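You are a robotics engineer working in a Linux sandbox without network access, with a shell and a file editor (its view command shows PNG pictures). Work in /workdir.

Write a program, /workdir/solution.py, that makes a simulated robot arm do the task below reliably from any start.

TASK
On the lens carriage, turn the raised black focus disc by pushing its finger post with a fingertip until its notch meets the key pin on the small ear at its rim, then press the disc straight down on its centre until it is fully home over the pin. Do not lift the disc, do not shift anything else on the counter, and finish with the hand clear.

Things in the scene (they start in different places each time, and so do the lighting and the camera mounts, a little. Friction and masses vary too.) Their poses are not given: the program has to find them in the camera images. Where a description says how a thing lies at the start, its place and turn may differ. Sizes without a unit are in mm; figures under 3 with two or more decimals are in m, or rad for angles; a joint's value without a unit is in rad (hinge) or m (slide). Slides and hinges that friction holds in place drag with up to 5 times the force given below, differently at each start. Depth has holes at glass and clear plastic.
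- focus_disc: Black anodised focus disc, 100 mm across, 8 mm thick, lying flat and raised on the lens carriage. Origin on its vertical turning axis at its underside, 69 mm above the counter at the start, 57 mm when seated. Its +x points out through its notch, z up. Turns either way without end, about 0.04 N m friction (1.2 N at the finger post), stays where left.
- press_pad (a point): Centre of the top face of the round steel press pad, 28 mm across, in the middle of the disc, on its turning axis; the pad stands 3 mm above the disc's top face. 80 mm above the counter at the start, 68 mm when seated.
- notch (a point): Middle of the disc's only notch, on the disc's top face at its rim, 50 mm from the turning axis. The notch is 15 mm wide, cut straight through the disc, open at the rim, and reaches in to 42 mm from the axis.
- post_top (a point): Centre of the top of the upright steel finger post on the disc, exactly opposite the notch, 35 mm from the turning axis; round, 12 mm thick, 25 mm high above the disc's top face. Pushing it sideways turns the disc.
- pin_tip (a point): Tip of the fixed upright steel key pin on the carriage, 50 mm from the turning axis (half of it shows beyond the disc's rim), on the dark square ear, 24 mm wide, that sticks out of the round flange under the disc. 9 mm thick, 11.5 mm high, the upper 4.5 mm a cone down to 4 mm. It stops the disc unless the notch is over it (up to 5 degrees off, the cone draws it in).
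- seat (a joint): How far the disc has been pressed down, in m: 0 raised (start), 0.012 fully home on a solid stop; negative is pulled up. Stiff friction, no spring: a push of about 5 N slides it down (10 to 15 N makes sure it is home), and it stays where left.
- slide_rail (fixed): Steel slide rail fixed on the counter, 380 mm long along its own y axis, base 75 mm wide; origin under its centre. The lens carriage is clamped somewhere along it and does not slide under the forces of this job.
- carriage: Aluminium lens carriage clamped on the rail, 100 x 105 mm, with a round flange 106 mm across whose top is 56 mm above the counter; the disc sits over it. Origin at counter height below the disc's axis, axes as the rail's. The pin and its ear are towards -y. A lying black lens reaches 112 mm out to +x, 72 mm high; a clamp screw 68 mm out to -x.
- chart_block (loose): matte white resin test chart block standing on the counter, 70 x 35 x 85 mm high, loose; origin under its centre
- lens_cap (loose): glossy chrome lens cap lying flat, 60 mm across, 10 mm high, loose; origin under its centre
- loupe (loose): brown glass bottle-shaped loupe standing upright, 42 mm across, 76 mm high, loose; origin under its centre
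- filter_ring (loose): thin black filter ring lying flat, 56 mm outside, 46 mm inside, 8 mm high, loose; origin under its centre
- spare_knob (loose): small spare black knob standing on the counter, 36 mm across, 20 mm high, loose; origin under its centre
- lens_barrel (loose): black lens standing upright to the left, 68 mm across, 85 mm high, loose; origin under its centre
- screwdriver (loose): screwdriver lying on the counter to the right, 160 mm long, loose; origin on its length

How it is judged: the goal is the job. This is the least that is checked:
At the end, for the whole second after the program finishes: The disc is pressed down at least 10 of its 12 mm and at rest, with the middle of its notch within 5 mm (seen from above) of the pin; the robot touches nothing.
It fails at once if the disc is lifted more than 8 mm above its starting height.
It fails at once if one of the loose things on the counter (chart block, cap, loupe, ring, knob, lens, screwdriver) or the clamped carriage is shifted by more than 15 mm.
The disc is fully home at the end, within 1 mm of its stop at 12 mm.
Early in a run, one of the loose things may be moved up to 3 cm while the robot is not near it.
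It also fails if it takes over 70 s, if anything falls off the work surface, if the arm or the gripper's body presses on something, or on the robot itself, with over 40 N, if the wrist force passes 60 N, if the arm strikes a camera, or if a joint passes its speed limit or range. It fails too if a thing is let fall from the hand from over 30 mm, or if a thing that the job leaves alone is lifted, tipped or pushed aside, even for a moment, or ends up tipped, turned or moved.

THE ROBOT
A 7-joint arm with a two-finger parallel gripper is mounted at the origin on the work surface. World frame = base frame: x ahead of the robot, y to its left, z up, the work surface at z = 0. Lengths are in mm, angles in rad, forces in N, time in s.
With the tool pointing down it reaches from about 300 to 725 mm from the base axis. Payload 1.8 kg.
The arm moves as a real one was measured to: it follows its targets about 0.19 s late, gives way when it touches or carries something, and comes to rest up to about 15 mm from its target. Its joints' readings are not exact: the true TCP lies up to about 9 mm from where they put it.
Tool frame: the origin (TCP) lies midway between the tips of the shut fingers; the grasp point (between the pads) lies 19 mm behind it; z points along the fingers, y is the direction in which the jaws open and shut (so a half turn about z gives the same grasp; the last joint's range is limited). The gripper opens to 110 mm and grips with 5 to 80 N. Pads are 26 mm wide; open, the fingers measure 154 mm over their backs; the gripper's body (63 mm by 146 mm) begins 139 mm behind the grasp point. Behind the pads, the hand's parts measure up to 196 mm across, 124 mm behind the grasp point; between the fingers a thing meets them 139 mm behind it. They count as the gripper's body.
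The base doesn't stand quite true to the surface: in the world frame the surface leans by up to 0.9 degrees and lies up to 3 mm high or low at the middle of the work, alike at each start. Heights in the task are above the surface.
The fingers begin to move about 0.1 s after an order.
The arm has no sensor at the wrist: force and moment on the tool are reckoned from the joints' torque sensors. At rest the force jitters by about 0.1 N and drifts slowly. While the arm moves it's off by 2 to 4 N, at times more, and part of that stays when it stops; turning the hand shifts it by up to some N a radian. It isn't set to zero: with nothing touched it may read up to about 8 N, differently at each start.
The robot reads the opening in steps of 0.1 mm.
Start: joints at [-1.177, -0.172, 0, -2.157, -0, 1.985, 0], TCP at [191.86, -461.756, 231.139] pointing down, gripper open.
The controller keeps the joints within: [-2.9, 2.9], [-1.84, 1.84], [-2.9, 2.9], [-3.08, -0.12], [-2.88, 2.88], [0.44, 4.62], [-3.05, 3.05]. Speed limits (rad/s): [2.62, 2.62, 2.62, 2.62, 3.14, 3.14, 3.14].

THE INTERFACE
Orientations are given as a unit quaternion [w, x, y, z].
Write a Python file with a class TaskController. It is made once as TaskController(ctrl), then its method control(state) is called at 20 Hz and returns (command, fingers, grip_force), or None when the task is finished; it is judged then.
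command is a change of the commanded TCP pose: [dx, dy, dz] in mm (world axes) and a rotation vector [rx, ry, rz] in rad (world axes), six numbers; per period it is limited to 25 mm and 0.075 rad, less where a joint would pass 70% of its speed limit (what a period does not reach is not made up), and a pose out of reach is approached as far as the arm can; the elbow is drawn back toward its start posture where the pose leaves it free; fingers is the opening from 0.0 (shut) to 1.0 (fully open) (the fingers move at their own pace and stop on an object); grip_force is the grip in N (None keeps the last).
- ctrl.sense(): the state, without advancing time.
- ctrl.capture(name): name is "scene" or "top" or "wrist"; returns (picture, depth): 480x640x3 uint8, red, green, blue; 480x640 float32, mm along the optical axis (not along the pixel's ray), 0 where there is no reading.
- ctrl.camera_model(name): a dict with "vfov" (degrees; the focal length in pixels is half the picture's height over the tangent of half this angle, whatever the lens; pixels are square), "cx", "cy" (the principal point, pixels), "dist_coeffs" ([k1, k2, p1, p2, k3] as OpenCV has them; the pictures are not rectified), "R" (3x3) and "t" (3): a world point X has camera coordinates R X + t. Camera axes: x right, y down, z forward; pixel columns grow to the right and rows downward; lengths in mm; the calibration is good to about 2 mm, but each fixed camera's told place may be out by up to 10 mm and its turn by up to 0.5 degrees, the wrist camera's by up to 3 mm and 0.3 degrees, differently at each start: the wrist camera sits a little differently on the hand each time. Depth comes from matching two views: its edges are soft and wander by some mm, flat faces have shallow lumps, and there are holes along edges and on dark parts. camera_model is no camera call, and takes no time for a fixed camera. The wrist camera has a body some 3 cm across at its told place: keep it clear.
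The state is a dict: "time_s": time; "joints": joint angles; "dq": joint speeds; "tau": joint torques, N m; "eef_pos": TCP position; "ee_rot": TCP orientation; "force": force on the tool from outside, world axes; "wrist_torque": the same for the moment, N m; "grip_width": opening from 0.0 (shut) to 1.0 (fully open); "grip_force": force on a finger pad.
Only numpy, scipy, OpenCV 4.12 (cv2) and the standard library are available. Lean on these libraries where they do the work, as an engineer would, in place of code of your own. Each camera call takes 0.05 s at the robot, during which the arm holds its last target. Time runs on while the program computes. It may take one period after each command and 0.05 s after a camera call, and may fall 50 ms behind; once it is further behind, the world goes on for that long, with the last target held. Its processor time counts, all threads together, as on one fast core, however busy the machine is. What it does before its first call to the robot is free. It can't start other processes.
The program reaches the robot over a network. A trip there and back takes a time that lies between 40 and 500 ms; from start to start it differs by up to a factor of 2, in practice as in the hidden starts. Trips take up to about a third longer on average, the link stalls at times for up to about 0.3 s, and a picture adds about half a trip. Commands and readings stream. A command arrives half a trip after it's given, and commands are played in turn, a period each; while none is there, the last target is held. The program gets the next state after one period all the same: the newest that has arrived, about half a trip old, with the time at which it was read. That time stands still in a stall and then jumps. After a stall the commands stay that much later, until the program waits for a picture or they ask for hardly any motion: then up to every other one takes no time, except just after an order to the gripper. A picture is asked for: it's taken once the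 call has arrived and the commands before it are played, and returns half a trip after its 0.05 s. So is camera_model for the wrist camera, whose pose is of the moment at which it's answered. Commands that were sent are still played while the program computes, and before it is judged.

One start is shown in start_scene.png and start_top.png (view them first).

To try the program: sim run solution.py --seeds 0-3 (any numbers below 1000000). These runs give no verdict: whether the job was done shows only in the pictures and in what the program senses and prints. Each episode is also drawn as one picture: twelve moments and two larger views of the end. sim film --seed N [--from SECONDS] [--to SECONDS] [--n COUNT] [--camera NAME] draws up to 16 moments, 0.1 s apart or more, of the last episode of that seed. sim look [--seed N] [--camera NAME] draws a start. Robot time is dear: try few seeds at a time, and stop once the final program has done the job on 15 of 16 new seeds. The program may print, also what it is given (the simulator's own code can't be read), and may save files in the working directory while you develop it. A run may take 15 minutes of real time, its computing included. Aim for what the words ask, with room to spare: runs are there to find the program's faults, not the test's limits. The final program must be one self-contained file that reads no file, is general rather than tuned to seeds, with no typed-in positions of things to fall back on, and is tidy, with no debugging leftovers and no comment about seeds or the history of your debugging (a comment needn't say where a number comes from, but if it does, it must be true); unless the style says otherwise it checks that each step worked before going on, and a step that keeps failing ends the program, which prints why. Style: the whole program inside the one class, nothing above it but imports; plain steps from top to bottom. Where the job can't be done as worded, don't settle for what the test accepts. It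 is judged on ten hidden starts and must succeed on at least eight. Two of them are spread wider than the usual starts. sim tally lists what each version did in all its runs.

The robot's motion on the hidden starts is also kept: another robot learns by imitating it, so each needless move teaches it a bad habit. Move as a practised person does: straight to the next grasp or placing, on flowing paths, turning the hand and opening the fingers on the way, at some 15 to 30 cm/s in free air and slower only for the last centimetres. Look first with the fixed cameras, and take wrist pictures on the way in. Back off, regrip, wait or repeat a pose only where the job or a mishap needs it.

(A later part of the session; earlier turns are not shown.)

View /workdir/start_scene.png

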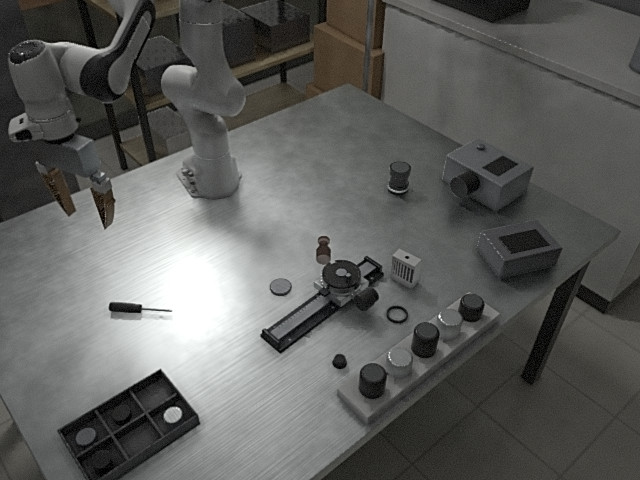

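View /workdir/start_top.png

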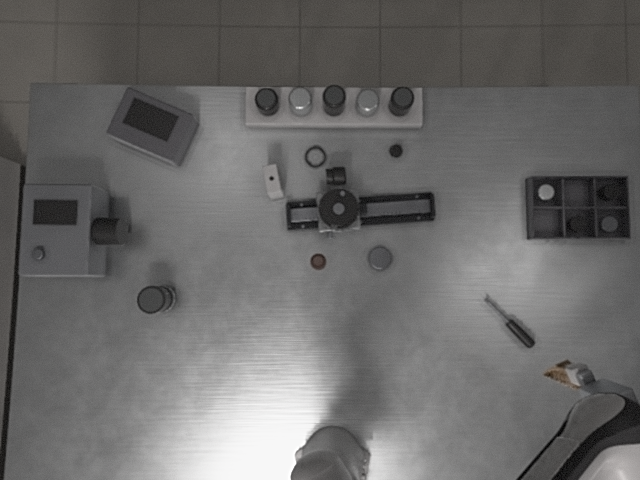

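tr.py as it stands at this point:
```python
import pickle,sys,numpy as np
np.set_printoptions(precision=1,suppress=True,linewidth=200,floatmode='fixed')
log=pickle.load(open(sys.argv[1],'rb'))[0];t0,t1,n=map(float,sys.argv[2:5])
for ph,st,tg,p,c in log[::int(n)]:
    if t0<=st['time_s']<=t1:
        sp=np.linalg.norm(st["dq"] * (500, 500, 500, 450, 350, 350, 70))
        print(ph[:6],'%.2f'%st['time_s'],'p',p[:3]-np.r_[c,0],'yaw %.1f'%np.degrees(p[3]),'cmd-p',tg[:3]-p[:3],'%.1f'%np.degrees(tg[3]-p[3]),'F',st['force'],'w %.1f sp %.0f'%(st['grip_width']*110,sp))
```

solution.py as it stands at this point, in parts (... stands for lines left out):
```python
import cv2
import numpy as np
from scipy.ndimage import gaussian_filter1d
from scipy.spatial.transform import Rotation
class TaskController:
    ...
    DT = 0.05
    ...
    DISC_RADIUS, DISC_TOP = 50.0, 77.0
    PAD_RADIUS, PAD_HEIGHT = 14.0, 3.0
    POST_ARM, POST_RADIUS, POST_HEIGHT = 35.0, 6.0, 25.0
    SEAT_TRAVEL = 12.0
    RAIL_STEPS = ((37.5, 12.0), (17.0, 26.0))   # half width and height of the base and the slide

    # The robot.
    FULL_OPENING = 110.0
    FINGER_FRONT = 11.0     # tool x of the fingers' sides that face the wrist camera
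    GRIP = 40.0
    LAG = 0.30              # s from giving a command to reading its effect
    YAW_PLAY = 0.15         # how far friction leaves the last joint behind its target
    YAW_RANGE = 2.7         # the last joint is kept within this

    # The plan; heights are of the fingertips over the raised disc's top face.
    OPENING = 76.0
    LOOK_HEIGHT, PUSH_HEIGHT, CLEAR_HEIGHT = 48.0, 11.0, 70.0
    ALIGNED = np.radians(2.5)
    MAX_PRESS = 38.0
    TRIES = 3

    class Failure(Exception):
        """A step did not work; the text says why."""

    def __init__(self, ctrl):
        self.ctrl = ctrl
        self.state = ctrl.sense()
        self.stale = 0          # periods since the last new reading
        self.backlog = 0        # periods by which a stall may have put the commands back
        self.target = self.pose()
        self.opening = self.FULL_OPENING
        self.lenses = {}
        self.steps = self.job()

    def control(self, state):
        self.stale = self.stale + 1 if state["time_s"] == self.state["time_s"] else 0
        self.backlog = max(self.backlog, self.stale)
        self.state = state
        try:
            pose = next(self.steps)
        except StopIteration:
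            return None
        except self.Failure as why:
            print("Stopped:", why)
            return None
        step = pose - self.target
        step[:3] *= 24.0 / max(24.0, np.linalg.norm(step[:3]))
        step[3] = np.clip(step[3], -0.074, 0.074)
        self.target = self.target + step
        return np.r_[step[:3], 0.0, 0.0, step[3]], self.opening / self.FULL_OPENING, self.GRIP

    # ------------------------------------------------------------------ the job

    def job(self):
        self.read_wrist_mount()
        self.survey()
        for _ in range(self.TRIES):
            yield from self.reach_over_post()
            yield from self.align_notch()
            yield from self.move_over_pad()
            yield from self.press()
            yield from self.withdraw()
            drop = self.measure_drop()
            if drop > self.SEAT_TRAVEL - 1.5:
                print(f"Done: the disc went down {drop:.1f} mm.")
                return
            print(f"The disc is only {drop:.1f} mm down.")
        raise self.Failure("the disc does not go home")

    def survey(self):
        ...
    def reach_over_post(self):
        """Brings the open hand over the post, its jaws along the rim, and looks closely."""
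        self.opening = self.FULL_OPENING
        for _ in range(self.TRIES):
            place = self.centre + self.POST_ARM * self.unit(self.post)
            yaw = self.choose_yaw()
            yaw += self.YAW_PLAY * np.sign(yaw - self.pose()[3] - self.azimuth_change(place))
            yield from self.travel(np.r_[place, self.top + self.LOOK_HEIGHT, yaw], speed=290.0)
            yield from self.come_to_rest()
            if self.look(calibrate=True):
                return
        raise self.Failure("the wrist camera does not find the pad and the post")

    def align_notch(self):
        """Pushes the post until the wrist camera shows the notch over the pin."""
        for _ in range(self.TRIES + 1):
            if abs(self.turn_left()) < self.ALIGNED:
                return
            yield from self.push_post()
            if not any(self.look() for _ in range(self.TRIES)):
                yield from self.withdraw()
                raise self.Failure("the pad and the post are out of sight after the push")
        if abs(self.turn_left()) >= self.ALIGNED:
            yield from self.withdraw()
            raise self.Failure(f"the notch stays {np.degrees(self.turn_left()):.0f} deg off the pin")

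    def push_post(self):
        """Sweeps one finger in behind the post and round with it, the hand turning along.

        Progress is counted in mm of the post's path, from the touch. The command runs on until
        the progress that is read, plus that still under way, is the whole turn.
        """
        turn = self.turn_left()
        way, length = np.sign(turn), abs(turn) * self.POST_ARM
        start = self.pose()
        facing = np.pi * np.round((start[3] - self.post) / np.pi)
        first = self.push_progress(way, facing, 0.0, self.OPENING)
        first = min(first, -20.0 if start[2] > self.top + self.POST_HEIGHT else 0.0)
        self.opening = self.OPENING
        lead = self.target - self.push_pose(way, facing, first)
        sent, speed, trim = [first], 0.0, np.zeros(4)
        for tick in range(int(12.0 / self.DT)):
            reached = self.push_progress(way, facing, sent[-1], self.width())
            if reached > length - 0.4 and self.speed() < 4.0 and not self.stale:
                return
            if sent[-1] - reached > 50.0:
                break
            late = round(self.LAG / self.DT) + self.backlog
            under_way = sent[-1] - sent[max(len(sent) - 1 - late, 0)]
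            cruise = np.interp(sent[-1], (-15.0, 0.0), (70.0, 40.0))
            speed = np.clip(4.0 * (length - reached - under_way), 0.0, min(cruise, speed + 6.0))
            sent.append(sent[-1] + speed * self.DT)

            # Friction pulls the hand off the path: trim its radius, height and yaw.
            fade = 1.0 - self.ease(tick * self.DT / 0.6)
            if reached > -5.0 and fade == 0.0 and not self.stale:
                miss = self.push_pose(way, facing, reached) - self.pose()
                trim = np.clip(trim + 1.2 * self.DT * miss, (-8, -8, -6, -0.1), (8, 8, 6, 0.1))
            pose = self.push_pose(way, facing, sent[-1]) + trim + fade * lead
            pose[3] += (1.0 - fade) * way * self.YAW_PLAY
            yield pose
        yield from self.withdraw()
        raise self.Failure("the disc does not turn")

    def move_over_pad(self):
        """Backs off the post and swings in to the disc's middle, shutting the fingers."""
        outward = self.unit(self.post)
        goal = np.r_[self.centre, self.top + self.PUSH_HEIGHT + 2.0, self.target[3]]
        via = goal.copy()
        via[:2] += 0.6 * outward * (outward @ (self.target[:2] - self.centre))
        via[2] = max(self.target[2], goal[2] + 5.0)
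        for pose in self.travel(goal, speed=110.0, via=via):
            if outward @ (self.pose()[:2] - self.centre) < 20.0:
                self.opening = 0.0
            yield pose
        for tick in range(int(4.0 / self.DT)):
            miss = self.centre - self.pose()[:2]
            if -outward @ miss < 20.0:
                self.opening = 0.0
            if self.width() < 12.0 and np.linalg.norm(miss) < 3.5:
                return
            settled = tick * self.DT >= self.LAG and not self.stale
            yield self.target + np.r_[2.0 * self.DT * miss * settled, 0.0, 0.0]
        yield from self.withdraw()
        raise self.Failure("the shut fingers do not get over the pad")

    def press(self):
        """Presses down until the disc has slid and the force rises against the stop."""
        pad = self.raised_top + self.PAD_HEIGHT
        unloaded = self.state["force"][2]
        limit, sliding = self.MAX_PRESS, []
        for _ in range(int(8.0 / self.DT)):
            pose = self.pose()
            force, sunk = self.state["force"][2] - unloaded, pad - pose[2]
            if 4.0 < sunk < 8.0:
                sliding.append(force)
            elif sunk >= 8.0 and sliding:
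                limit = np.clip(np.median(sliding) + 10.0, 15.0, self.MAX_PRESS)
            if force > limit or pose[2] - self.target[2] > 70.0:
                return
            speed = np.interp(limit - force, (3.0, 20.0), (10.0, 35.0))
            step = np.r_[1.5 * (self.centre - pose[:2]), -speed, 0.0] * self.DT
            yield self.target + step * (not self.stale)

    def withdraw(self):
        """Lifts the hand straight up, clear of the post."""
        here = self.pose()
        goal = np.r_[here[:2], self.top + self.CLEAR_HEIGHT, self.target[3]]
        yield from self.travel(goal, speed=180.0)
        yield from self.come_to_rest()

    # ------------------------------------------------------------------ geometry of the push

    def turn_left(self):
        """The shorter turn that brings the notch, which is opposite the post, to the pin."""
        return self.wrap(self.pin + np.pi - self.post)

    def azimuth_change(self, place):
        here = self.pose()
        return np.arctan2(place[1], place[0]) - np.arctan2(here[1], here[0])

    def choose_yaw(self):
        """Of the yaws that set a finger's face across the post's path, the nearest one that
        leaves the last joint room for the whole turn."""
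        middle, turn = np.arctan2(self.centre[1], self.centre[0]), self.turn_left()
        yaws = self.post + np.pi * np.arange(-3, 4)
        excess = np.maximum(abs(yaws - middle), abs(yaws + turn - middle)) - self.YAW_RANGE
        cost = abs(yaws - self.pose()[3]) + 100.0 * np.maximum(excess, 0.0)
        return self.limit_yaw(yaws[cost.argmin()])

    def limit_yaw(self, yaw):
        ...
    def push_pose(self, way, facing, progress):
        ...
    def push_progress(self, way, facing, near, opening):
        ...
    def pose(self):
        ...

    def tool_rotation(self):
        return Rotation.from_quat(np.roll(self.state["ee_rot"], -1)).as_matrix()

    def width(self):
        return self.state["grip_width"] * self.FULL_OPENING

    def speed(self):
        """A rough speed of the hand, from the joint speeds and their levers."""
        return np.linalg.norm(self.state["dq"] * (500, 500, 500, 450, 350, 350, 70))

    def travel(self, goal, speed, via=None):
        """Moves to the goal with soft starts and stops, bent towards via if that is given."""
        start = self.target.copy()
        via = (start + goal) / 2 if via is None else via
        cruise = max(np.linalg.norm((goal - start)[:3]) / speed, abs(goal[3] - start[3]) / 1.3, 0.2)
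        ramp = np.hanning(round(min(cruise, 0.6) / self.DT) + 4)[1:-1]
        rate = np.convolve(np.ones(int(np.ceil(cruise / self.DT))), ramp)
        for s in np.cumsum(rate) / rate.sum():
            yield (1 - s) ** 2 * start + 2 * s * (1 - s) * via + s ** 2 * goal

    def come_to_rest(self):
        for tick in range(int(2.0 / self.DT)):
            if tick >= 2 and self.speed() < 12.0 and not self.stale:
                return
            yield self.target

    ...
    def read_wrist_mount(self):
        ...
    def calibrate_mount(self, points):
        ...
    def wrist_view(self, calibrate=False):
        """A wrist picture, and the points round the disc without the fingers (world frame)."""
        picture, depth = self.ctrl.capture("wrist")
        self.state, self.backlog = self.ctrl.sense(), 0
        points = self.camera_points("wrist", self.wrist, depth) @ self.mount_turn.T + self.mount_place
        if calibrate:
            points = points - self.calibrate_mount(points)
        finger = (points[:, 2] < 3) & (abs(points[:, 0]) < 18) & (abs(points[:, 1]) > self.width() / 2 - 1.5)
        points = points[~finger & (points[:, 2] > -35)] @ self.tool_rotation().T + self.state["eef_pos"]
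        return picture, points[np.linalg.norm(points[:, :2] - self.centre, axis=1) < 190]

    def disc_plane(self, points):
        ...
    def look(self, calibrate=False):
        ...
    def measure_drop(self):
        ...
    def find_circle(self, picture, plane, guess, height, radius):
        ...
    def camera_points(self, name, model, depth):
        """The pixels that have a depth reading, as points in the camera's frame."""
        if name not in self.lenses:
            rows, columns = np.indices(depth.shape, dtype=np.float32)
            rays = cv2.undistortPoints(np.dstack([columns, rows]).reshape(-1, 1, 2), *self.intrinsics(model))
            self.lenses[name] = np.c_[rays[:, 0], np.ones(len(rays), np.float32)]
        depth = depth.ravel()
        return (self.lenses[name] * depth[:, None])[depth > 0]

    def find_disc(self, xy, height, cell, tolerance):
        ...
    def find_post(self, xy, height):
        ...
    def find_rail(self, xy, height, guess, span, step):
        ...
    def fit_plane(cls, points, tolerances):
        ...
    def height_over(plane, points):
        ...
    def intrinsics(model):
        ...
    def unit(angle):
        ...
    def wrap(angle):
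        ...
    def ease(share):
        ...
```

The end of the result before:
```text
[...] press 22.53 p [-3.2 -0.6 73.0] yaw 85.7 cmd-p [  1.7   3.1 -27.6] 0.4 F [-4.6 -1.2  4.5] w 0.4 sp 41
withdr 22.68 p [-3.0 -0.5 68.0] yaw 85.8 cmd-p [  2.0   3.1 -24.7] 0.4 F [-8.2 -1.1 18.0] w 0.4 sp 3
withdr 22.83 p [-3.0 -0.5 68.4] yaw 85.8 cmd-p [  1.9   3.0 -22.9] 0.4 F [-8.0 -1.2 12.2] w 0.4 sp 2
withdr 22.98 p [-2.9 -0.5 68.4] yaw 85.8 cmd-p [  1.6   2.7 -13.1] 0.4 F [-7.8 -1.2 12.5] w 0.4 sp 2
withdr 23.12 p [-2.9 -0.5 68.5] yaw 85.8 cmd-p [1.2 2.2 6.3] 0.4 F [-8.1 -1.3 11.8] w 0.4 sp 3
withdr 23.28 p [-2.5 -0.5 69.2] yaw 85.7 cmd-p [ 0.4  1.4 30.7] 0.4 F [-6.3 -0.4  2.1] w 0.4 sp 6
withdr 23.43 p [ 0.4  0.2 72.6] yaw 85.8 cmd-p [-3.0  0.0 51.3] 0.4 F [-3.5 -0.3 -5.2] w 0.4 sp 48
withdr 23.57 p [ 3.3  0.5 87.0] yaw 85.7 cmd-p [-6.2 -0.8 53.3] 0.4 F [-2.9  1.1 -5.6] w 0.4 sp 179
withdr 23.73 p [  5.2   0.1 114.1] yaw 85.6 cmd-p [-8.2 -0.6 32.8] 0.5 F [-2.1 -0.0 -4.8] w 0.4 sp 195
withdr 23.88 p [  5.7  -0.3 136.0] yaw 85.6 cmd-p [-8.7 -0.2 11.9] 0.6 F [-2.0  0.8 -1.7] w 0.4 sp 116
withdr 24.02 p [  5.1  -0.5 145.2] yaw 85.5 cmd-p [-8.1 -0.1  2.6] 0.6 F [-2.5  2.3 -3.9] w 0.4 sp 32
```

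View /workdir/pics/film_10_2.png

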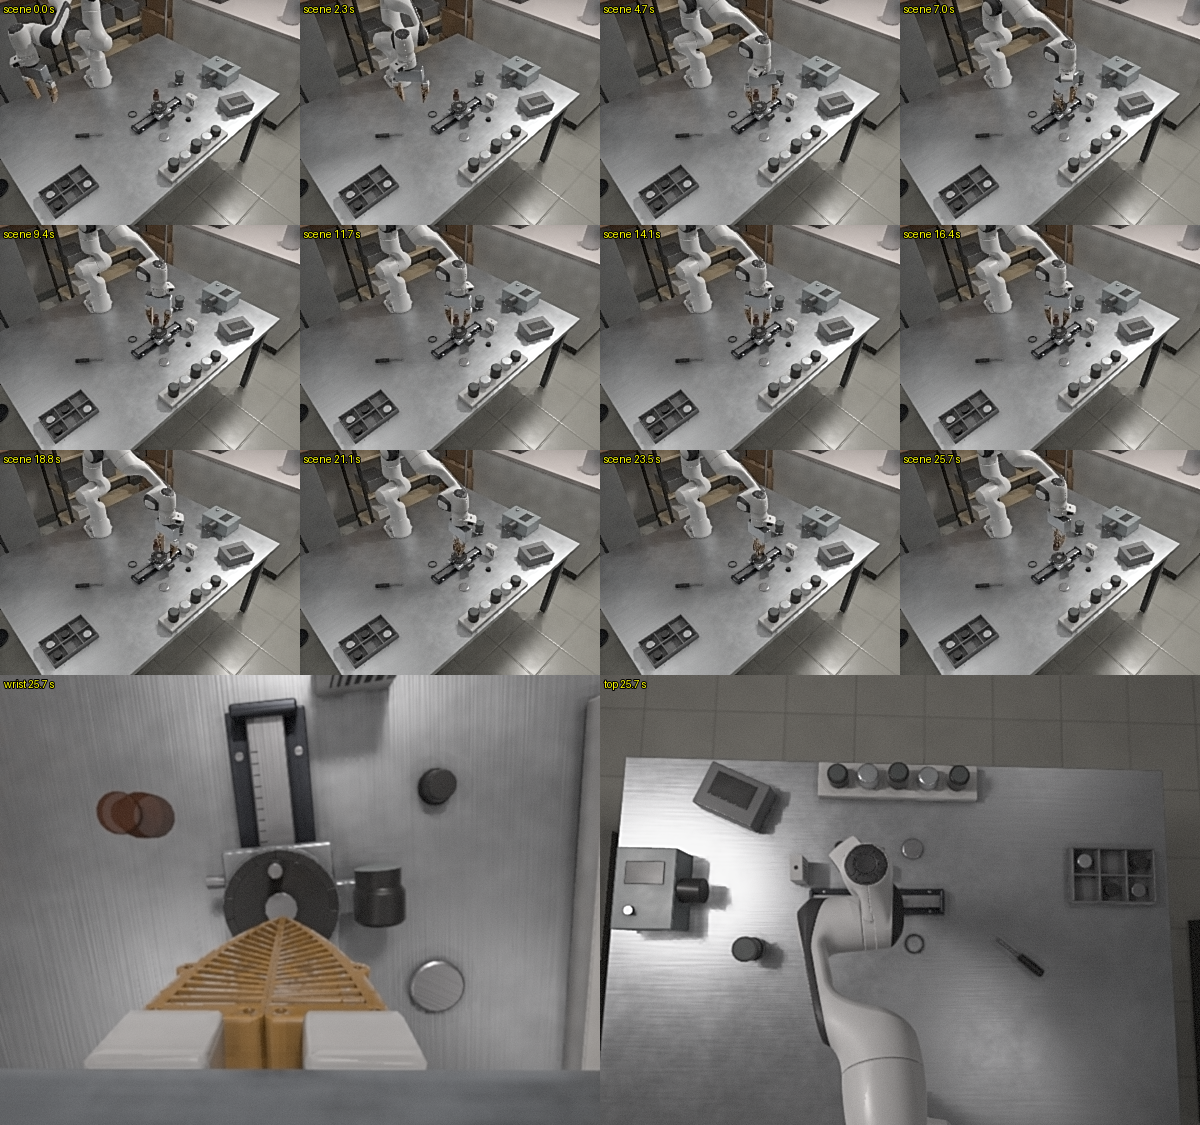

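```bash
cd /workdir; cat > id.py <<'E'
import pickle,glob,numpy as np
np.set_printoptions(precision=2,suppress=True,linewidth=200)
for fn in glob.glob('d/r_*.pkl'):
    log=pickle.load(open(fn,'rb'))[0]
    t=np.array([l[1]['time_s'] for l in log]);tg=np.array([l[2] for l in log]);p=np.array([l[3] for l in log]);ph=np.array([l[0] for l in log])
    dt=np.diff(t);print(fn,'dt>0.09:',dt[dt>.09],'zeros',(dt==0).sum())
    i=np.arange(2,len(t)-2);i=i[(ph[i]=='push_post')&(abs(t[i+2]-t[i-2]-.2)<.03)]
    v=(p[i+1]-p[i-1])/np.maximum(t[i+1]-t[i-1],.03)[:,None];e=tg[i]-p[i]
    a=np.arctan2(p[i,1],p[i,0])
    def cyl(x): return np.c_[x[:,0]*np.cos(a)+x[:,1]*np.sin(a),-x[:,0]*np.sin(a)+x[:,1]*np.cos(a),x[:,2],np.degrees(x[:,3])]
    v,e=cyl(v),cyl(e)
    for ax in range(4):
        k=abs(v[:,ax if ax!=2 else 0])>3
        if ax==2:k&=p[i,2]<93
        A=np.c_[v[k,ax],np.sign(v[k,ax if ax!=2 else 0]),np.ones(k.sum())];x=np.linalg.lstsq(A,e[k,ax],rcond=None)[0]
        print('  ','rtzy'[ax],'lag,fric,bias',x,'res %.1f'%np.std(A@x-e[k,ax]),k.sum())
E
python3 id.py; python3 tr.py d/r_477*.pkl 5 11 3;python3 tr.py d/r_558*.pkl 14 19 2
```

```text
d/r_543_71.pkl dt>0.09: [0.48 0.2  0.46 0.16 0.27 0.17 0.12 0.19 0.38] zeros 10
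   r lag,fric,bias [ 0.32  4.54 -1.49] res 5.2 96
   t lag,fric,bias [0.27 0.59 2.63] res 2.1 78
   z lag,fric,bias [ 0.06 -2.6   2.11] res 0.8 87
   y lag,fric,bias [ 0.3   1.17 -0.1 ] res 2.8 99
d/r_558_17.pkl dt>0.09: [0.27 0.11 0.32 0.09 0.27 0.12 0.14] zeros 2
   r lag,fric,bias [ 0.42  1.89 -1.89] res 3.8 51
   t lag,fric,bias [0.22 1.39 3.77] res 3.2 44
   z lag,fric,bias [ 0.22 -1.77  1.77] res 0.7 41
   y lag,fric,bias [0.28 0.39 0.39] res 2.7 59
d/r_477_110.pkl dt>0.09: [0.34 0.3  0.24 0.11 0.27 0.25 0.17] zeros 3
   r lag,fric,bias [0.3  5.7  1.02] res 4.4 107
   t lag,fric,bias [ 0.3   1.83 -2.77] res 4.2 136
   z lag,fric,bias [ 0.11 -1.98  1.45] res 1.3 100
   y lag,fric,bias [ 0.29  0.96 -0.01] res 2.4 228
reach_ 5.09 p [  3.1 -31.4 125.4] yaw 111.3 cmd-p [ 5.1 -2.6 -0.4] 0.8 F [-5.6  5.4 -2.4] w 109.9 sp 35
reach_ 5.24 p [  3.1 -31.4 125.4] yaw 111.3 cmd-p [ 5.1 -2.6 -0.4] 0.8 F [-5.6  5.7 -2.2] w 109.9 sp 32
push_p 5.39 p [-10.8 -10.5 125.5] yaw 111.3 cmd-p [ 4.8 -2.7 -0.5] 0.7 F [-5.5  5.7 -2.1] w 109.9 sp 32
push_p 5.79 p [-10.8 -10.5 125.5] yaw 111.4 cmd-p [ 3.0 -7.3 -6.1] -1.4 F [-5.7  5.3 -1.9] w 109.9 sp 5
push_p 5.94 p [-10.7 -10.9 125.4] yaw 111.3 cmd-p [ -0.4 -16.5 -18.4] -6.0 F [-6.0  6.0 -1.3] w 80.2 sp 21
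push_p 6.09 p [-10.1 -15.3 122.3] yaw 109.5 cmd-p [ -6.7 -22.6 -27.6] -8.8 F [-4.1  5.8  0.1] w 76.2 sp 84
push_p 6.24 p [-11.1 -23.8 111.4] yaw 105.4 cmd-p [-11.8 -17.7 -22.3] -10.5 F [-4.3  5.2  0.7] w 76.0 sp 146
push_p 6.39 p [-16.6 -33.2  97.2] yaw 101.3 cmd-p [-13.0  -3.9  -8.1] -16.2 F [-5.0  4.8  0.4] w 76.0 sp 125
push_p 6.54 p [-23.4 -37.0  88.4] yaw 94.5 cmd-p [-11.9   4.5   0.3] -17.5 F [-2.0  6.1 -0.8] w 76.0 sp 90
push_p 6.69 p [-24.9 -34.3  86.4] yaw 85.9 cmd-p [-15.1   7.3   2.8] -16.3 F [-1.7  5.2  0.5] w 76.0 sp 87
push_p 6.84 p [-27.9 -29.5  86.8] yaw 77.8 cmd-p [-15.7   8.4   2.9] -16.4 F [-0.1  5.2 -2.4] w 76.0 sp 93
push_p 7.00 p [-32.4 -25.5  87.0] yaw 69.8 cmd-p [-13.7  10.7   3.1] -18.2 F [ 2.1  3.6 -0.9] w 76.0 sp 91
push_p 7.14 p [-36.3 -20.9  87.2] yaw 61.7 cmd-p [-11.2  12.8   3.2] -19.9 F [-0.0  3.5 -1.6] w 76.0 sp 101
push_p 7.29 p [-39.6 -14.8  87.3] yaw 52.3 cmd-p [-8.1 13.7  3.4] -20.3 F [ 0.7  3.2 -1.8] w 76.0 sp 100
push_p 7.44 p [-41.3  -8.4  87.6] yaw 42.6 cmd-p [-5.3 14.6  3.4] -20.5 F [-0.2  3.6 -3.4] w 76.0 sp 98
push_p 7.59 p [-42.1  -2.1  87.9] yaw 32.8 cmd-p [-2.2 15.8  3.4] -20.5 F [ 3.1  2.7 -1.9] w 76.0 sp 97
push_p 7.74 p [-42.5   4.4  88.0] yaw 23.0 cmd-p [ 1.7 16.2  3.4] -20.5 F [ 3.3  1.3 -0.3] w 76.0 sp 96
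push_p 7.90 p [-42.7  11.1  88.8] yaw 12.6 cmd-p [ 6.5 15.6  2.8] -20.0 F [ 2.7  0.7 -2.1] w 76.0 sp 94
push_p 8.04 p [-41.4  16.5  90.5] yaw 3.3 cmd-p [10.9 15.1  1.0] -20.4 F [ 1.8 -0.4 -1.2] w 76.0 sp 92
push_p 8.19 p [-38.3  21.9  92.1] yaw -6.6 cmd-p [14.1 13.7 -1.1] -20.4 F [ 2.4 -0.1 -2.2] w 76.0 sp 101
push_p 8.34 p [-33.9  26.8  92.1] yaw -16.5 cmd-p [16.3 11.3 -1.6] -20.3 F [ 2.0 -2.3 -2.1] w 76.0 sp 117
push_p 8.49 p [-28.3  30.5  91.4] yaw -26.4 cmd-p [17.4  8.8 -1.4] -20.2 F [ 0.0 -3.0  0.9] w 76.0 sp 120
push_p 8.64 p [-22.7  33.3  91.0] yaw -36.3 cmd-p [19.7  5.9 -1.3] -20.1 F [-2.7 -3.5  0.8] w 76.0 sp 112
push_p 8.79 p [-17.3  35.9  90.9] yaw -46.2 cmd-p [22.3  2.2 -1.6] -20.1 F [-2.9 -2.1  1.1] w 76.0 sp 121
push_p 8.94 p [-11.6  37.3  90.6] yaw -56.0 cmd-p [23.4 -1.0 -1.6] -19.1 F [-3.7 -3.2  0.1] w 76.0 sp 135
push_p 9.09 p [-6.0 37.5 90.3] yaw -65.7 cmd-p [22.3 -2.5 -1.5] -15.4 F [-4.2 -3.6  1.5] w 76.1 sp 133
push_p 9.24 p [-1.1 37.7 89.9] yaw -74.1 cmd-p [20.4 -3.2 -1.2] -11.5 F [-5.4 -1.6  1.8] w 76.1 sp 108
push_p 9.39 p [ 3.1 38.5 89.6] yaw -80.3 cmd-p [18.0 -3.8 -1.1] -8.0 F [-6.6 -2.0  1.5] w 76.1 sp 85
push_p 9.54 p [ 6.9 39.8 89.5] yaw -84.8 cmd-p [14.6 -4.0 -1.1] -4.2 F [-5.9 -0.9  2.1] w 76.1 sp 65
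push_p 9.69 p [ 9.9 41.0 89.5] yaw -87.4 cmd-p [11.6 -4.0 -1.2] -1.6 F [-4.3 -1.0  2.4] w 76.1 sp 47
push_p 9.84 p [11.8 42.2 89.5] yaw -88.4 cmd-p [ 9.7 -4.3 -1.3] -0.6 F [-5.9 -2.0  1.9] w 76.0 sp 35
push_p 9.99 p [12.9 43.1 89.5] yaw -88.6 cmd-p [ 8.7 -4.4 -1.3] -0.4 F [-6.1 -2.8  0.4] w 76.0 sp 30
push_p 10.14 p [13.5 43.6 89.5] yaw -88.7 cmd-p [ 8.1 -4.4 -1.4] -0.3 F [-4.9 -3.1  1.2] w 76.0 sp 26
push_p 10.29 p [13.9 44.0 89.6] yaw -88.7 cmd-p [ 7.7 -4.3 -1.5] -0.3 F [-4.3 -3.2  0.8] w 76.0 sp 24
push_p 10.44 p [14.2 44.3 89.6] yaw -88.7 cmd-p [ 7.4 -4.2 -1.6] -0.3 F [-4.0 -3.3  1.3] w 76.0 sp 22
push_p 10.59 p [14.4 44.5 89.6] yaw -88.7 cmd-p [ 7.2 -4.1 -1.7] -0.3 F [-3.9 -3.1  1.1] w 76.0 sp 21
push_p 10.74 p [14.5 44.7 89.6] yaw -88.7 cmd-p [ 7.0 -4.0 -1.8] -0.3 F [-3.4 -3.3  1.2] w 76.0 sp 21
push_p 10.89 p [14.7 44.8 89.6] yaw -88.7 cmd-p [ 6.9 -3.9 -1.9] -0.3 F [-3.1 -3.2  1.2] w 76.0 sp 20
push_p 14.04 p [-19.3  37.8  90.2] yaw 96.2 cmd-p [-7.0  3.0  3.1] 0.5 F [-1.3 -9.7 -5.0] w 76.0 sp 6
move_o 14.14 p [-20.5  37.5  90.2] yaw 96.2 cmd-p [-6.9  3.0  3.1] 0.5 F [-1.2 -9.8 -5.1] w 76.0 sp 3
move_o 14.46 p [-20.5  37.5  90.2] yaw 96.2 cmd-p [-5.5  1.9  3.3] 0.5 F [-1.2 -9.9 -4.9] w 76.0 sp 2
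move_o 14.56 p [-20.5  37.5  90.2] yaw 96.2 cmd-p [-0.8 -1.8  3.9] 0.5 F [-1.3 -9.9 -4.8] w 76.0 sp 3
move_o 14.66 p [-20.5  37.3  90.2] yaw 96.2 cmd-p [ 7.1 -8.5  4.8] 0.5 F [-1.3 -9.3 -5.3] w 76.0 sp 5
move_o 14.76 p [-20.4  36.8  90.2] yaw 96.3 cmd-p [ 15.0 -16.7   5.4] 0.4 F [-1.6 -8.1 -5.5] w 76.0 sp 17
move_o 14.85 p [-19.4  34.6  90.8] yaw 96.3 cmd-p [ 19.0 -23.0   4.5] 0.3 F [-2.9 -8.5 -5.1] w 76.0 sp 43
move_o 14.96 p [-15.2  27.8  93.5] yaw 96.3 cmd-p [ 16.1 -22.5   0.9] 0.3 F [-3.7 -7.3 -5.0] w 76.0 sp 83
move_o 15.06 p [-8.9 19.1 96.3] yaw 96.3 cmd-p [  9.4 -17.5  -2.8] 0.4 F [-3.7 -9.1 -4.1] w 76.0 sp 95
move_o 15.16 p [-3.6 10.1 97.5] yaw 96.2 cmd-p [ 3.7 -9.8 -4.4] 0.4 F [-3.7 -9.9 -4.7] w 76.0 sp 84
move_o 15.26 p [-1.2  2.7 96.5] yaw 96.2 cmd-p [ 1.2 -2.7 -3.4] 0.5 F [-2.6 -9.5 -4.2] w 53.2 sp 55
move_o 15.36 p [-1.2 -1.4 94.6] yaw 96.2 cmd-p [ 1.2  1.4 -1.6] 0.5 F [-2.5 -9.5 -4.9] w 14.5 sp 26
press 15.46 p [-1.8 -2.6 93.2] yaw 96.2 cmd-p [ 2.0  2.9 -3.7] 0.5 F [-3.0 -9.3 -5.0] w 1.8 sp 7
press 15.56 p [-1.9 -2.6 92.8] yaw 96.2 cmd-p [ 2.5  3.3 -6.8] 0.5 F [-3.2 -9.8 -4.8] w 0.4 sp 2
press 15.66 p [-2.1 -2.6 92.5] yaw 96.2 cmd-p [  2.9   3.7 -10.0] 0.5 F [-2.1 -9.1 -4.9] w 0.4 sp 7
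press 15.76 p [-2.7 -2.6 91.0] yaw 96.2 cmd-p [  3.9   4.1 -12.0] 0.5 F [-1.5 -8.4 -4.4] w 0.4 sp 19
press 15.86 p [-3.9 -2.6 88.3] yaw 96.2 cmd-p [  5.7   4.5 -12.8] 0.5 F [-3.5 -8.7 -3.9] w 0.4 sp 28
press 15.96 p [-4.5 -2.6 84.9] yaw 96.2 cmd-p [  6.9   5.0 -12.9] 0.4 F [-2.7 -7.9 -3.8] w 0.4 sp 40
press 16.06 p [-4.1 -2.6 81.4] yaw 96.2 cmd-p [  7.2   5.3 -12.9] 0.4 F [-4.3 -8.7  3.2] w 0.4 sp 34
press 16.16 p [-3.9 -2.6 81.0] yaw 96.2 cmd-p [  7.6   5.7 -16.0] 0.4 F [-5.3 -8.5  2.0] w 0.4 sp 2
press 16.26 p [-4.0 -2.6 80.9] yaw 96.2 cmd-p [  8.2   6.0 -19.3] 0.4 F [-5.5 -8.9  3.3] w 0.4 sp 3
press 16.36 p [-4.0 -2.5 80.7] yaw 96.2 cmd-p [  8.8   6.4 -22.6] 0.4 F [-6.1 -9.2  4.4] w 0.4 sp 4
press 16.40 p [-4.0 -2.5 80.4] yaw 96.2 cmd-p [  9.1   6.5 -24.1] 0.4 F [-6.4 -9.4  4.2] w 0.4 sp 11
press 16.57 p [-3.9 -2.4 77.0] yaw 96.2 cmd-p [  9.6   6.9 -24.2] 0.4 F [-5.2 -9.3  4.0] w 0.4 sp 35
press 16.66 p [-3.9 -2.4 74.2] yaw 96.3 cmd-p [ 10.2   7.2 -24.9] 0.4 F [-6.4 -9.4  3.9] w 0.4 sp 37
press 16.76 p [-3.8 -2.4 70.9] yaw 96.3 cmd-p [ 10.7   7.5 -23.7] 0.4 F [-6.7 -9.5  3.4] w 0.4 sp 39
press 16.86 p [-3.5 -2.4 68.6] yaw 96.3 cmd-p [ 11.0   7.8 -22.9] 0.4 F [-10.4 -10.4  13.8] w 0.4 sp 11
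press 16.96 p [-3.4 -2.3 68.9] yaw 96.3 cmd-p [ 11.3   8.1 -24.3] 0.4 F [ -8.6 -11.7   9.9] w 0.4 sp 2
press 17.06 p [-3.4 -2.3 68.9] yaw 96.3 cmd-p [ 11.8   8.4 -25.4] 0.4 F [ -8.3 -11.6  10.3] w 0.4 sp 1
press 17.16 p [-3.4 -2.3 68.9] yaw 96.3 cmd-p [ 12.3   8.8 -26.4] 0.4 F [ -8.4 -11.8  10.6] w 0.4 sp 2
press 17.26 p [-3.4 -2.2 68.8] yaw 96.3 cmd-p [ 12.9   9.1 -27.3] 0.4 F [ -8.3 -11.9  11.3] w 0.4 sp 2
press 17.36 p [-3.4 -2.2 68.8] yaw 96.3 cmd-p [ 13.4   9.4 -28.3] 0.4 F [ -8.4 -12.3  11.7] w 0.4 sp 1
press 17.46 p [-3.4 -2.2 68.7] yaw 96.3 cmd-p [ 13.9   9.7 -29.3] 0.4 F [ -8.4 -12.5  12.1] w 0.4 sp 1
press 17.56 p [-3.4 -2.2 68.7] yaw 96.3 cmd-p [ 14.4  10.0 -30.2] 0.4 F [ -9.0 -12.9  12.6] w 0.4 sp 2
press 17.66 p [-3.4 -2.2 68.7] yaw 96.3 cmd-p [ 14.9  10.3 -31.2] 0.4 F [ -9.6 -13.0  13.2] w 0.4 sp 2
withdr 17.76 p [-3.3 -2.2 68.6] yaw 96.3 cmd-p [ 15.1  10.5 -31.6] 0.4 F [-10.2 -12.9  14.0] w 0.4 sp 2
withdr 17.86 p [-3.3 -2.1 68.6] yaw 96.3 cmd-p [ 14.9  10.4 -30.7] 0.4 F [-10.6 -12.8  14.6] w 0.4 sp 1
withdr 17.96 p [-3.3 -2.1 68.6] yaw 96.3 cmd-p [ 14.4  10.1 -27.2] 0.4 F [-10.8 -13.1  15.0] w 0.4 sp 2
withdr 18.07 p [-3.2 -2.1 68.6] yaw 96.3 cmd-p [ 13.4   9.4 -19.7] 0.4 F [-10.9 -12.8  15.0] w 0.4 sp 2
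withdr 18.16 p [-3.1 -2.1 68.6] yaw 96.3 cmd-p [11.7  8.2 -7.7] 0.4 F [-11.2 -12.9  14.2] w 0.4 sp 3
withdr 18.26 p [-2.9 -2.1 68.8] yaw 96.3 cmd-p [9.4 6.8 7.6] 0.4 F [-11.6 -12.8  12.2] w 0.4 sp 4
withdr 18.36 p [-2.2 -1.9 69.4] yaw 96.3 cmd-p [ 6.4  5.0 24.1] 0.4 F [ -7.6 -12.4   2.8] w 0.4 sp 11
withdr 18.38 p [-1.9 -1.9 69.6] yaw 96.3 cmd-p [ 3.9  3.4 41.0] 0.4 F [ -6.2 -11.7   0.7] w 0.4 sp 14
withdr 18.56 p [ 4.9  0.3 74.9] yaw 96.5 cmd-p [-5.0 -0.2 51.2] 0.2 F [-3.4 -9.5 -4.6] w 0.4 sp 40
withdr 18.66 p [ 9.2  0.7 79.4] yaw 96.5 cmd-p [-10.9  -1.8  58.7] 0.2 F [-3.1 -8.6 -6.9] w 0.4 sp 53
withdr 18.76 p [ 9.8  0.5 87.8] yaw 96.5 cmd-p [-12.5  -2.3  57.9] 0.2 F [-2.7 -8.7 -6.9] w 0.4 sp 141
withdr 18.86 p [  8.9  -0.1 101.7] yaw 96.4 cmd-p [-12.1  -1.9  47.4] 0.3 F [-1.8 -9.9 -5.8] w 0.4 sp 189
withdr 18.96 p [  7.9  -1.2 118.4] yaw 96.3 cmd-p [-11.3  -0.9  31.5] 0.4 F [ -1.2 -10.4  -5.5] w 0.4 sp 187
```

```bash
cd /workdir; python3 - <<'E'
s=open('solution.py').read()
def R(a,b):
    global s
    assert s.count(a)==1,a
    s=s.replace(a,b)
def between(a,b,new):
    global s
    i=s.index(a);j=s.index(b,i);s=s[:i]+new+s[j:]
R("FINGER_FRONT = 11.0 ","FINGER_FRONT = 12.0 ")
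R("    YAW_PLAY = 0.15         # how far friction leaves the last joint behind its target\n",
  "    PLAY = (4.5, 1.5)       # how far friction leaves the hand behind, along and across the reach\n    PLAY_RISE = 0.4         # the hand rides up by this share of the play along the reach\n")
R("np.radians(2.5)","np.radians(3.0)")
R("MAX_PRESS = 38.0","MAX_PRESS = 35.0")
between("        self.stale = 0 ","    # ---",'''        self.stale = 0          # periods since the last new reading
        self.backlog = 0        # periods by which a stall may have put the commands back
        self.speed = 0.0        # of the TCP, as read
        self.target = self.pose()       # where the hand should be
        self.command = self.pose()      # the target plus the allowance for friction
        self.play = np.zeros(2)
        self.opening = self.FULL_OPENING
        self.rays = {}
        self.steps = self.job()

    def control(self, state):
        self.take_reading(state)
        try:
            target = next(self.steps)
        except StopIteration:
            return None
        except self.Failure as why:
            print("Stopped:", why)
            return None

        # Lead the hand by the joints' friction, the way it is going.
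        azimuth = np.arctan2(target[1], target[0])
        axes = self.unit(azimuth + np.array([0.0, np.pi / 2]))
        self.play += 2.0 * (target - self.target)[:2] @ axes
        self.play = np.clip(self.play, np.negative(self.PLAY), self.PLAY)
        self.target = target
        step = target + np.r_[axes @ self.play, -self.PLAY_RISE * self.play[0], 0.0] - self.command
        step[:3] *= 24.0 / max(24.0, np.linalg.norm(step[:3]))
        step[3] = np.clip(step[3], -0.074, 0.074)
        self.command += step
        return np.r_[step[:3], 0.0, 0.0, step[3]], self.opening / self.FULL_OPENING, self.GRIP

    def take_reading(self, state):
        elapsed = state["time_s"] - self.state["time_s"]
        if elapsed > 0.0:
            self.speed = np.linalg.norm(state["eef_pos"] - self.state["eef_pos"]) / elapsed
        self.stale = 0 if elapsed > 0.0 else self.stale + 1
        self.backlog = max(self.backlog, self.stale)
        self.state = state

''')
R("self.lenses[name] = ","self.rays[name] = ");R("not in self.lenses","not in self.rays");R("(self.lenses[name]","(self.rays[name]")
R('''            yaw = self.choose_yaw()
            yaw += self.YAW_PLAY * np.sign(yaw - self.pose()[3] - self.azimuth_change(place))
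            yield from self.travel(np.r_[place, self.top + self.LOOK_HEIGHT, yaw], speed=290.0)
''','''            yield from self.travel(np.r_[place, self.top + self.LOOK_HEIGHT, self.choose_yaw()], speed=290.0)
''')
between("    def azimuth_change","    def choose_yaw","")
between("    def speed(self)","    def travel","")
R("tick >= 2 and self.speed() < 12.0","tick >= 3 and self.speed < 20.0")
between("        sent, speed, trim = [first]","        yield from self.withdraw()\n        raise self.Failure(\"the disc does not turn",'''        sent, speed, trim = [first], 0.0, np.zeros(2)
        for tick in range(int(12.0 / self.DT)):
            reached = self.push_progress(way, facing, sent[-1], self.width())
            if reached > length - 0.8 and self.speed < 6.0 and not self.stale:
                return
            if sent[-1] - reached > 50.0:
                break
            late = round(self.LAG / self.DT) + self.backlog
            under_way = sent[-1] - sent[max(len(sent) - 1 - late, 0)]
            cruise = np.interp(sent[-1], (-15.0, 0.0), (70.0, 40.0))
            speed = np.clip(4.0 * (length - reached - under_way), 0.0, min(cruise, speed + 6.0))
            sent.append(sent[-1] + speed * self.DT)

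            # Keep the post in the middle of the finger's face, and the fingertip at its height.
            fade = 1.0 - self.ease((tick + 1) * self.DT / 0.6)
            if tick * self.DT > 0.6 + self.LAG and not self.stale:
                hand = self.pose()
                post = self.centre + self.POST_ARM * self.unit(self.post + way * max(reached, 0) / self.POST_ARM)
                miss = self.unit(hand[3] - facing) @ (post - hand[:2]), self.top + self.PUSH_HEIGHT - hand[2]
                trim = np.clip(trim + 1.2 * self.DT * np.array(miss), -8.0, 8.0)

            # Past the end of the arc the command only leans on, to make up for the arm's give.
            pose = self.push_pose(way, facing, min(sent[-1], length)) + fade * lead
            radial = pose[3] - facing
            lean = way * max(sent[-1] - length, 0.0) * self.unit(radial + np.pi / 2)
            yield pose + np.r_[lean + trim[0] * self.unit(radial), trim[1], 0.0]
''')
R("way, length = np.sign(turn), abs(turn) * self.POST_ARM","way, length = np.sign(turn), abs(turn) * self.POST_ARM - 0.3")
R("self.centre) < 20.0:","self.centre) < 24.0:");R("miss < 20.0:","miss < 24.0:")
R("self.width() < 12.0 and","self.width() < 30.0 and")
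R("np.median(sliding) + 10.0","np.median(sliding) + 8.0")
R('''(3.0, 20.0), (10.0, 35.0))
            step = np.r_[1.5 * (self.centre - pose[:2]), -speed, 0.0] * self.DT
''','''(3.0, 15.0), (18.0, 40.0))
            centring = 1.5 * (self.centre - pose[:2]) * (sunk < -3.0)
            step = np.r_[centring, -speed, 0.0] * self.DT
''')
R("speed=180.0","speed=240.0")
R('''        self.state, self.backlog = self.ctrl.sense(), 0
''','''        self.take_reading(self.ctrl.sense())
        self.backlog = 0
''')
open('solution.py','w').write(s)
w=open('wrap.txt').read()
w=w.replace("s.dbg=getattr(s,'dbg','')+","s.tilt=plane[:2];s.dbg=getattr(s,'dbg','')+").replace("'w %.1f'%s.width())","'w %.1f yaw %.0f tilt'%(s.width(),np.degrees(s.pose()[3])),np.degrees(getattr(s,'tilt',0)).round(2))")
open('wrap.txt','w').write(w)
E
rm d/r_*; cat solution.py wrap.txt > dev.py; sim run dev.py --seeds 1-4
```

```text
seed 1: ran (14.38 s, 0.39 s of it while the program computed)
  peaks (forces smoothed over 0.04 s; joint_speed as a share of its limit): {'wrist_N': 20.37, 'joint_speed': 0.4}
  printed:
    survey c [477.5 110.5] top 77.0 post -76.5 pin -52.0 left -155.5
    mount [-0.93 -1.47  0.  ]
     look True c [491.3  89.9] top 78.2 post -72.9 pin -51.6 left -158.7
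          r14 d[0.2 0.8] tool[ 6.5  8.8 41.6] r6 d[-0.2  0. ] tool[-27.4  11.4  18.1] w 109.9 yaw 102 tilt [ 0.65 -1.54]
    reach_over_post  0.00-3.67 pose-c [-6.8 -8.6 44.5] q7 -1.65 backlog 0
    push_post        3.67-7.43 pose-c [ 1.9 48.6  7.5] q7 1.10 backlog 0
     look True c [491.2  93.8] top 78.9 post -225.8 pin -51.8 left -6.0
          r14 d[0.2 0.2] tool[31.9 31.5  3.3] r6 d[-1.  -0.5] tool[ -4.   32.7 -17.7] w 76.0 yaw -48 tilt [ 0.57 -1.06]
    push_post        7.56-8.43 pose-c [ 3.7 48.5  7.3] q7 1.13 backlog 0
     look True c [491.1  93.9] top 78.9 post -231.9 pin -51.6 left 0.3
          r14 d[-0.8  0.5] tool[34.  34.9  3.9] r6 d[-0.2 -0.2] tool[ -1.4  32.7 -17.3] w 76.0 yaw -49 tilt [ 0.6  -1.04]
    move_over_pad    8.57-10.43 pose-c [ 3.   0.7 10.7] q7 1.05 backlog 0
    press            10.43-11.72 pose-c [ -8.4  -2.1 -11.3] q7 1.05 backlog 0
    withdraw         11.72-12.93 pose-c [-4.4 -2.4 72.4] q7 1.05 backlog 0
    Done: the disc went down 11.9 mm.
seed 2: ran (13.97 s, 0.29 s of it while the program computed)
  peaks (forces smoothed over 0.04 s; joint_speed as a share of its limit): {'wrist_N': 39.46, 'joint_speed': 0.4}
  printed:
    survey c [543.5  71.5] top 77.0 post -26.5 pin -90.0 left 116.5
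    mount [-1.79  1.1   0.  ]
     look True c [540.6  62.3] top 77.2 post -25.2 pin -89.2 left 116.0
          r14 d[0.  0.2] tool[-34.8  13.5  42.2] r6 d[ 0.  -0.5] tool[-0.1 12.1 19.3] w 109.9 yaw -26 tilt [ 0.65 -1.74]
    reach_over_post  0.00-3.89 pose-c [37.  -3.6 45.2] q7 0.61 backlog 0
    push_post        3.89-7.25 pose-c [-33.4  36.2  12.3] q7 -1.35 backlog 2
     look True c [540.4  64.4] top 78.6 post 90.5 pin -88.8 left 0.7
          r14 d[0.2 0.2] tool[-33.7  33.4   7.7] r6 d[0. 0.] tool[  1.6  32.4 -13.9] w 76.0 yaw 90 tilt [ 0.96 -1.23]
    move_over_pad    7.51-8.57 pose-c [ 2.9  1.6 12.9] q7 -1.42 backlog 0
    press            8.57-10.93 pose-c [ -0.2   0.6 -11.4] q7 -1.43 backlog 1
    withdraw         10.93-12.43 pose-c [12.3 -1.8 67.8] q7 -1.43 backlog 1
    Done: the disc went down 11.6 mm.
seed 3: ran (12.32 s, 0.25 s of it while the program computed)
  peaks (forces smoothed over 0.04 s; joint_speed as a share of its limit): {'wrist_N': 19.9, 'joint_speed': 0.4}
  printed:
    survey c [ 492.5 -102.5] top 77.0 post -124.5 pin 256.0 left -159.5
    mount [0.44 0.52 0.  ]
     look True c [ 494.1 -104.9] top 80.3 post -122.5 pin 256.4 left -161.1
          r14 d[0. 0.] tool[29.2  5.2 40. ] r6 d[0. 0.] tool[-5.1  6.5 17. ] w 109.9 yaw 54 tilt [-0.01 -1.75]
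    reach_over_post  0.00-2.92 pose-c [-20.9 -21.   43. ] q7 -1.24 backlog 0
    push_post        2.92-6.81 pose-c [40.2 29.3  9.3] q7 1.61 backlog 0
     look True c [ 495.5 -101.8] top 80.9 post -281.8 pin 256.2 left -2.0
          r14 d[-0.2  0.5] tool[32.8 33.1  4.9] r6 d[-0.5 -0.2] tool[ -2.6  32.8 -15.7] w 76.0 yaw -101 tilt [ 0.46 -1.43]
    move_over_pad    6.95-8.10 pose-c [ 2.5  1.8 11.6] q7 1.58 backlog 1
    press            8.10-9.50 pose-c [ -5.4   1.7 -11.8] q7 1.58 backlog 1
    withdraw         9.50-10.80 pose-c [-1.7  4.2 72. ] q7 1.58 backlog 1
    Done: the disc went down 11.4 mm.
seed 4: ran (12.61 s, 0.26 s of it while the program computed)
  peaks (forces smoothed over 0.04 s; joint_speed as a share of its limit): {'wrist_N': 19.2, 'joint_speed': 0.41}
  printed:
    survey c [516.5  56.5] top 77.0 post -123.5 pin -88.0 left -144.5
    mount [1.15 0.64 0.  ]
     look True c [527.4  50.5] top 76.5 post -121.5 pin -86.6 left -145.1
          r14 d[-0.8  0.2] tool[32.2 15.2 43.5] r6 d[0.7 0. ] tool[-1.8 16.4 20.7] w 109.9 yaw 55 tilt [ 0.41 -1.6 ]
    reach_over_post  0.00-3.35 pose-c [-30.5 -18.2  46.6] q7 -0.93 backlog 0
    push_post        3.35-7.35 pose-c [31.9 37.2  7.5] q7 1.65 backlog 3
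     look True c [528.6  54. ] top 77.0 post -267.1 pin -86.6 left 0.5
          r14 d[-0.5 -0.2] tool[30.2 33.7  4.4] r6 d[-0.2  0. ] tool[ -5.3  32.8 -16.7] w 76.0 yaw -85 tilt [ 0.64 -1.14]
    move_over_pad    7.68-8.71 pose-c [ 1.7  0.3 12.1] q7 1.62 backlog 0
    press            8.71-9.95 pose-c [-4.2 -1.2 -8.9] q7 1.62 backlog 0
    withdraw         9.95-11.15 pose-c [-0.8 -1.8 72.4] q7 1.62 backlog 0
    Done: the disc went down 11.7 mm.
seed 1 drawn, picture: /workdir/pics/film_14_1.png
seed 2 drawn, picture: /workdir/pics/film_14_2.png
seed 3 drawn, picture: /workdir/pics/film_14_3.png
seed 4 drawn, picture: /workdir/pics/film_14_4.png
4 run
```

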